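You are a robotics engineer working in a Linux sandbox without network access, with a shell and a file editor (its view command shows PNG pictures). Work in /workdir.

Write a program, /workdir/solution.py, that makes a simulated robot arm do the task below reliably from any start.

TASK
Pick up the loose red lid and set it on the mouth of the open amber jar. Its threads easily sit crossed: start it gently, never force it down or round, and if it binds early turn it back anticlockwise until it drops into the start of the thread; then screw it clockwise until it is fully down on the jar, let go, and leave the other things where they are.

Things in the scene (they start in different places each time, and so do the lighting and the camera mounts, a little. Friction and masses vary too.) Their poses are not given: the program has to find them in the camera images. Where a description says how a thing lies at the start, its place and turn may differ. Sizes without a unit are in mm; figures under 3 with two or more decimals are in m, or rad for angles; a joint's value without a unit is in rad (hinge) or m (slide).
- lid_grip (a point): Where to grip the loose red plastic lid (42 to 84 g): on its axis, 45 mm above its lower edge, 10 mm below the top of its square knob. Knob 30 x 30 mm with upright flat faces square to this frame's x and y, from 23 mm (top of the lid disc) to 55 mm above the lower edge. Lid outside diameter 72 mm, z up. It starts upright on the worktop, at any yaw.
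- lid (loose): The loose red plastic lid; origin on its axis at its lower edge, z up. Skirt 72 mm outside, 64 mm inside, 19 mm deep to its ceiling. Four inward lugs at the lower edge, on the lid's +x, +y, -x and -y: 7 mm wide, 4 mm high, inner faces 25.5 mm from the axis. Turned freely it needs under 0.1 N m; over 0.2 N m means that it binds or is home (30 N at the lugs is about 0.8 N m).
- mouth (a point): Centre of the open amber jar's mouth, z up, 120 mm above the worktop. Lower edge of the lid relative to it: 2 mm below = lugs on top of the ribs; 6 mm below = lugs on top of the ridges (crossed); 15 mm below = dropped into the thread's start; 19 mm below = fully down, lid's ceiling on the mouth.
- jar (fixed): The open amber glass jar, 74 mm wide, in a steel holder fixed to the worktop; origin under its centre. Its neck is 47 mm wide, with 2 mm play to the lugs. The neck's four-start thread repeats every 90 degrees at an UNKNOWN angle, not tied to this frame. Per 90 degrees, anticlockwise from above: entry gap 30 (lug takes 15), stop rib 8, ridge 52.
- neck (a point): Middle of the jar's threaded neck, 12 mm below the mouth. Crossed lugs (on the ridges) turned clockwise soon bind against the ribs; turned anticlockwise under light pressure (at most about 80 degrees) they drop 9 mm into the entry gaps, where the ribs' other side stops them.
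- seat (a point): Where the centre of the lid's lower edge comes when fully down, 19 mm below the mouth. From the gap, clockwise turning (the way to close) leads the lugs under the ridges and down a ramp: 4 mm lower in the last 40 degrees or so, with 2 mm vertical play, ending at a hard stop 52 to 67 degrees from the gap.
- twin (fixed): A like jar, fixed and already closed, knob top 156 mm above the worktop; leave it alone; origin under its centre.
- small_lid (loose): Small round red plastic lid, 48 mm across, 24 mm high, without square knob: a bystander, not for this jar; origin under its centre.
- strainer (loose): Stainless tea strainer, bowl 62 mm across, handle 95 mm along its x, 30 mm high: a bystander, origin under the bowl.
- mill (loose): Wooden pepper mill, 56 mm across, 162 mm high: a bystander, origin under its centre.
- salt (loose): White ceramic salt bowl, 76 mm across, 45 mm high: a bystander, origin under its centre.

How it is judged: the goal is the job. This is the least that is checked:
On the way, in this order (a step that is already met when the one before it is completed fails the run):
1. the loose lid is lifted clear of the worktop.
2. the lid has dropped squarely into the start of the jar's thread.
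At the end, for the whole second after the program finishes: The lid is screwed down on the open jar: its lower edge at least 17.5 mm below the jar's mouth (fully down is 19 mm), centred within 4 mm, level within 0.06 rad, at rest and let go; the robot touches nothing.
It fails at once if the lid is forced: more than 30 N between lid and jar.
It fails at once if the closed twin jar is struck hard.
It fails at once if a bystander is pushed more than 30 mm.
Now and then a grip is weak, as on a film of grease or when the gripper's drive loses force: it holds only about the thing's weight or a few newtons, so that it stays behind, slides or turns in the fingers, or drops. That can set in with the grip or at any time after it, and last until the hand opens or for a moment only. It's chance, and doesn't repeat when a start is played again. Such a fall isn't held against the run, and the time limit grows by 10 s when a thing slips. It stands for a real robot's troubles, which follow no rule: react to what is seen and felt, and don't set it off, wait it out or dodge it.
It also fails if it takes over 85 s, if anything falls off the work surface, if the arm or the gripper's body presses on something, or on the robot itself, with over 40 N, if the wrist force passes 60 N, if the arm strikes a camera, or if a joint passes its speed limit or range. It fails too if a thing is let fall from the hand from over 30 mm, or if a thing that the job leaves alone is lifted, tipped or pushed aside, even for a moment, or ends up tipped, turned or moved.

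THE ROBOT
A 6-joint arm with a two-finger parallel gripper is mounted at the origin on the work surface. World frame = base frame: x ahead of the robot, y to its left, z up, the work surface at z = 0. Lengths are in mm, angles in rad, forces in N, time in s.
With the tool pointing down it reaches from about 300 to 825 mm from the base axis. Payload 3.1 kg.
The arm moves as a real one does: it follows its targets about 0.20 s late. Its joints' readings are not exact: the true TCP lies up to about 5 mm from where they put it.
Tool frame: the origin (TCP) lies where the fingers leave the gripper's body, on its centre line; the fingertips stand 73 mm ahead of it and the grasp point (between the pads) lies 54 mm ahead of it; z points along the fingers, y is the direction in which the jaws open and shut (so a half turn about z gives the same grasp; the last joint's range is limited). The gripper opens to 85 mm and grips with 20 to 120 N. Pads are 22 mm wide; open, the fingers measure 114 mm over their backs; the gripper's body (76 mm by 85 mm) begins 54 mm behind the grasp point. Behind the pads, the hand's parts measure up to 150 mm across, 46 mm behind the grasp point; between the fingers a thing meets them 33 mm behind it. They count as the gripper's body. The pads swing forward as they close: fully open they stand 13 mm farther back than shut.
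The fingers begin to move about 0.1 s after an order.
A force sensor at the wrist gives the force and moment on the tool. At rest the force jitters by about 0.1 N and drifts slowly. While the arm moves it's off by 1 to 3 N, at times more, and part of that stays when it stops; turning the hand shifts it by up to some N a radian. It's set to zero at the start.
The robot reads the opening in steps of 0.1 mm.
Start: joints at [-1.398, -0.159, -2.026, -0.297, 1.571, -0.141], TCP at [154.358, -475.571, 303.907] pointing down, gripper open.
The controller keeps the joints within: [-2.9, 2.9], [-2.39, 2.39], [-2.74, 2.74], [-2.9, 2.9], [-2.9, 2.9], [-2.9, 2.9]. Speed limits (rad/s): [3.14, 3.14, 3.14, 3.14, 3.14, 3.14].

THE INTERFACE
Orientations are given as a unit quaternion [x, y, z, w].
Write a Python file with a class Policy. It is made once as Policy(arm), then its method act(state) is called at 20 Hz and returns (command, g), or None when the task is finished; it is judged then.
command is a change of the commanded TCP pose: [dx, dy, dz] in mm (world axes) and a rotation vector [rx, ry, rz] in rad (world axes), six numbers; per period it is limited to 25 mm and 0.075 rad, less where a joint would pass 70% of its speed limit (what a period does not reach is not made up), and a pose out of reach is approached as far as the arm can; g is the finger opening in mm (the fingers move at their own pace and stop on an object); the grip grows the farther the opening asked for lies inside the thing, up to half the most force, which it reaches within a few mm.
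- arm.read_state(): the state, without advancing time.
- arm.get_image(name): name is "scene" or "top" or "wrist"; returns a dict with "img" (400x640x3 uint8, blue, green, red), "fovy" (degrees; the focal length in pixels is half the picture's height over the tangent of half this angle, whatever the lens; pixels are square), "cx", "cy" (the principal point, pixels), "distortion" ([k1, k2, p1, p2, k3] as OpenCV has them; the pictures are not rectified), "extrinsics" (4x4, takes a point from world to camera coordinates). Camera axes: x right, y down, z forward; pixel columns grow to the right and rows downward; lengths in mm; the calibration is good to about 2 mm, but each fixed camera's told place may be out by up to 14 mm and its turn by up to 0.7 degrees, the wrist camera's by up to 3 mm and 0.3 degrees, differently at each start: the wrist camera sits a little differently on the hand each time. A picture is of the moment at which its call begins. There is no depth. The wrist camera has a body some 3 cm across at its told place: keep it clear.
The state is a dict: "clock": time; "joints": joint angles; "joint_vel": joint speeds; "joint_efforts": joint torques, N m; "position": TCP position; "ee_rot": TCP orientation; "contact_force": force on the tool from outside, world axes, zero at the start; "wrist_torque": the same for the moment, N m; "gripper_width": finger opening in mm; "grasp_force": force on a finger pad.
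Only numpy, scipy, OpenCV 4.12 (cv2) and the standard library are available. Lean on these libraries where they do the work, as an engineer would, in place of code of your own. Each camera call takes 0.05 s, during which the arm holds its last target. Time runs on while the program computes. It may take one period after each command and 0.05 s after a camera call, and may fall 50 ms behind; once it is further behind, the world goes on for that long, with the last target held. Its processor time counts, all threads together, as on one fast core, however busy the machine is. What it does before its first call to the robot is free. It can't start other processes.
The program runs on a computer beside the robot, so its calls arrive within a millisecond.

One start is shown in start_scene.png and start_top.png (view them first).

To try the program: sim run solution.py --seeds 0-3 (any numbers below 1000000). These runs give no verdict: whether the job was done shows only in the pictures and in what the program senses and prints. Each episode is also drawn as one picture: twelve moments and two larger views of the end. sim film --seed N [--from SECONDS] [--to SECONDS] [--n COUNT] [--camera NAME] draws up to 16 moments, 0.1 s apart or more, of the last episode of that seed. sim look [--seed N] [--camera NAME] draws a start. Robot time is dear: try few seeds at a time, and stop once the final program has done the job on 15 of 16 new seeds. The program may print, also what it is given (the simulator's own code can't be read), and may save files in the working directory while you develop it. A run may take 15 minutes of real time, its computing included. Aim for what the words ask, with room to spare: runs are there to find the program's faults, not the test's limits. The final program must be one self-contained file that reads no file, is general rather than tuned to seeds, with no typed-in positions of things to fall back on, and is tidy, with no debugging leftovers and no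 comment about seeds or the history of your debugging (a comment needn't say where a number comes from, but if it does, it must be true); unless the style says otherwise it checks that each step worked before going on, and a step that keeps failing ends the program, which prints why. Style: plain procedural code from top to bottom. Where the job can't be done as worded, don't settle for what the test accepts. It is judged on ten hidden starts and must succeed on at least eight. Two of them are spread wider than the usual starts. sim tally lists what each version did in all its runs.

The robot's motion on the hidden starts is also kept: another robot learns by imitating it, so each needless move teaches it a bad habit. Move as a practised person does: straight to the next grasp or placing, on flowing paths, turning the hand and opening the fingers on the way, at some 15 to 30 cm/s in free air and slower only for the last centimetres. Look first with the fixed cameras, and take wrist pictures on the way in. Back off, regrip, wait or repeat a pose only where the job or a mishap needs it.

View /workdir/start_scene.png

View /workdir/start_top.png

```bash
cd /workdir; ls -la; sim --help; sim run --help; sim look --help; sim film --help; nproc; python3 -c "import cv2,scipy;print(cv2.__version__)"
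```

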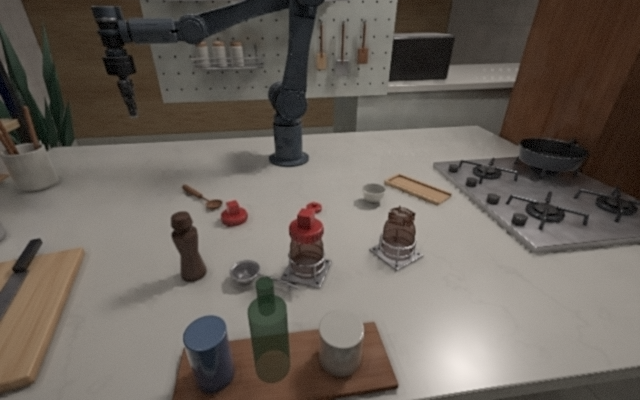

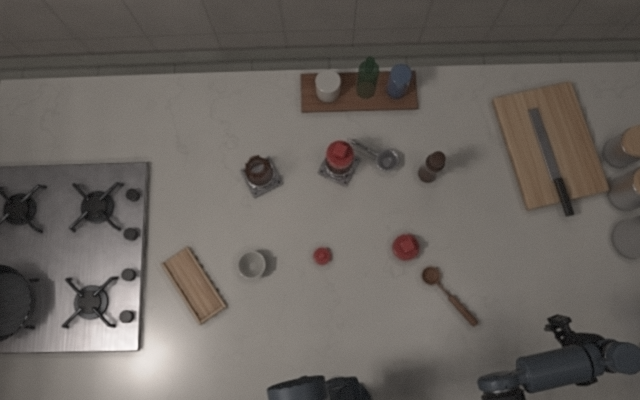

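```text
total 628
drwxr-xr-x  3 agent agent   4096 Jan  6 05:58 .
drwxr-xr-x 23 root  root    4096 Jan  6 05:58 ..
drwxr-xr-x  2 agent agent   4096 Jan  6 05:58 pics
-rw-r--r--  1 agent agent 327419 Jan  1  1970 start_scene.png
-rw-r--r--  1 agent agent 299222 Jan  1  1970 start_top.png
usage: sim [-h] {run,look,film,tally} ...

positional arguments:
  {run,look,film,tally}

options:
  -h, --help            show this help message and exit
usage: sim run [-h] [--seeds SEEDS] [--film] program

positional arguments:
  program

options:
  -h, --help     show this help message and exit
  --seeds SEEDS
  --film
usage: sim look [-h] [--seed SEED] [--camera CAMERA]

options:
  -h, --help       show this help message and exit
  --seed SEED
  --camera CAMERA
usage: sim film [-h] [--seed SEED] [--from START] [--to STOP] [--n N]
                [--camera CAMERA]

options:
  -h, --help       show this help message and exit
  --seed SEED
  --from START
  --to STOP
  --n N
  --camera CAMERA
4
4.12.0
```

```bash
cd /workdir; ls pics; for s in 1 2 3; do sim look --seed $s --camera top; done; sim look --seed 1 --camera wrist; sim tally; ls pics
cat > probe.py <<'E'
import numpy as np, cv2, pickle, time, os
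class Policy:
    def __init__(s, arm):
        s.arm=arm
    def act(s,st):
        d={n:s.arm.get_image(n) for n in ("scene","top","wrist")}
        d['st']=st
        k=len([f for f in os.listdir('/workdir/data') if f.startswith('start')])
        pickle.dump(d,open(f'/workdir/data/start{k}.pkl','wb'))
        if k==0:
            print(st)
        for n in ("scene","top","wrist"):
            print(n,{a:b for a,b in d[n].items() if a!='img'})
        return None
E
mkdir -p data; sim run probe.py --seeds 0-0; ls data
```

```text
picture: /workdir/pics/look_1.png
picture: /workdir/pics/look_2.png
picture: /workdir/pics/look_3.png
picture: /workdir/pics/look_4.png
no runs yet
look_1.png
look_2.png
look_3.png
look_4.png
seed 0: ran (1.45 s)
  peaks (forces smoothed over 0.04 s; joint_speed as a share of its limit): {'wrist_N': 0.07, 'joint_speed': 0.0}
  printed:
    {'clock': 0.0, 'joints': array([-1.39791425, -0.15849774, -2.03289532, -0.28927267,  1.57356076,
           -0.14101852]), 'joint_vel': array([ 0.00083481, -0.0011451 , -0.00100596, -0.00038828, -0.00044403,
            0.00018847]), 'joint_efforts': array([ 3.21432022e-02, -2.34771670e+01,  1.82560527e+01, -4.46443626e+00,
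           -5.61198889e-03,  1.47967107e-02]), 'position': array([ 154.31843481, -472.53189129,  298.64058196]), 'ee_rot': array([ 0.80891361, -0.58788224, -0.00418428, -0.00597732]), 'contact_force': array([0., 0., 0.]), 'wrist_torque': array([-5.74161962e-05, -8.07864224e-04,  4.88685471e-04]), 'grasp_force': 0.0, 'gripper_width': 85.40999999999998}
    scene {'fovy': 63.39474716016243, 'cx': 313.3082309675526, 'cy': 196.75570552900132, 'distortion': array([0.01586278, 0.        , 0.        , 0.        , 0.        ]), 'extrinsics': array([[ 1.36622810e-01,  9.90554699e-01,  1.16445583e-02,
            -6.46476583e+01],
           [ 5.12714176e-01, -6.06487276e-02, -8.56414564e-01,
            -1.76649464e+02],
           [-8.47619243e-01,  1.22976094e-01, -5.16157436e-01,
             1.32712727e+03],
           [ 0.00000000e+00,  0.00000000e+00,  0.00000000e+00,
             1.00000000e+00]])}
    top {'fovy': 42.813621798495376, 'cx': 326.7979115246478, 'cy': 204.24101348731875, 'distortion': array([-0.03036077,  0.        ,  0.        ,  0.        ,  0.        ]), 'extrinsics': array([[ 1.50062517e-02, -9.99883241e-01,  2.88374063e-03,
            -9.08171171e+00],
           [-9.78356036e-01, -1.52783406e-02, -2.06363851e-01,
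             5.25923587e+02],
           [ 2.06383815e-01,  2.75422842e-04, -9.78471075e-01,
             1.34243980e+03],
           [ 0.00000000e+00,  0.00000000e+00,  0.00000000e+00,
             1.00000000e+00]])}
    wrist {'fovy': 63.08244899950786, 'cx': 316.9214628020505, 'cy': 198.0997603591249, 'distortion': array([-0.00748264,  0.        ,  0.        ,  0.        ,  0.        ]), 'extrinsics': array([[-9.51648452e-01, -3.07152451e-01, -4.75354209e-03,
             2.81064152e+01],
           [-2.96789808e-01,  9.15329474e-01,  2.72190677e-01,
             4.43038432e+02],
           [-7.92529764e-02,  2.60440639e-01, -9.62231593e-01,
             5.05425461e+02],
           [ 0.00000000e+00,  0.00000000e+00,  0.00000000e+00,
             1.00000000e+00]])}
1 run
start0.pkl
```

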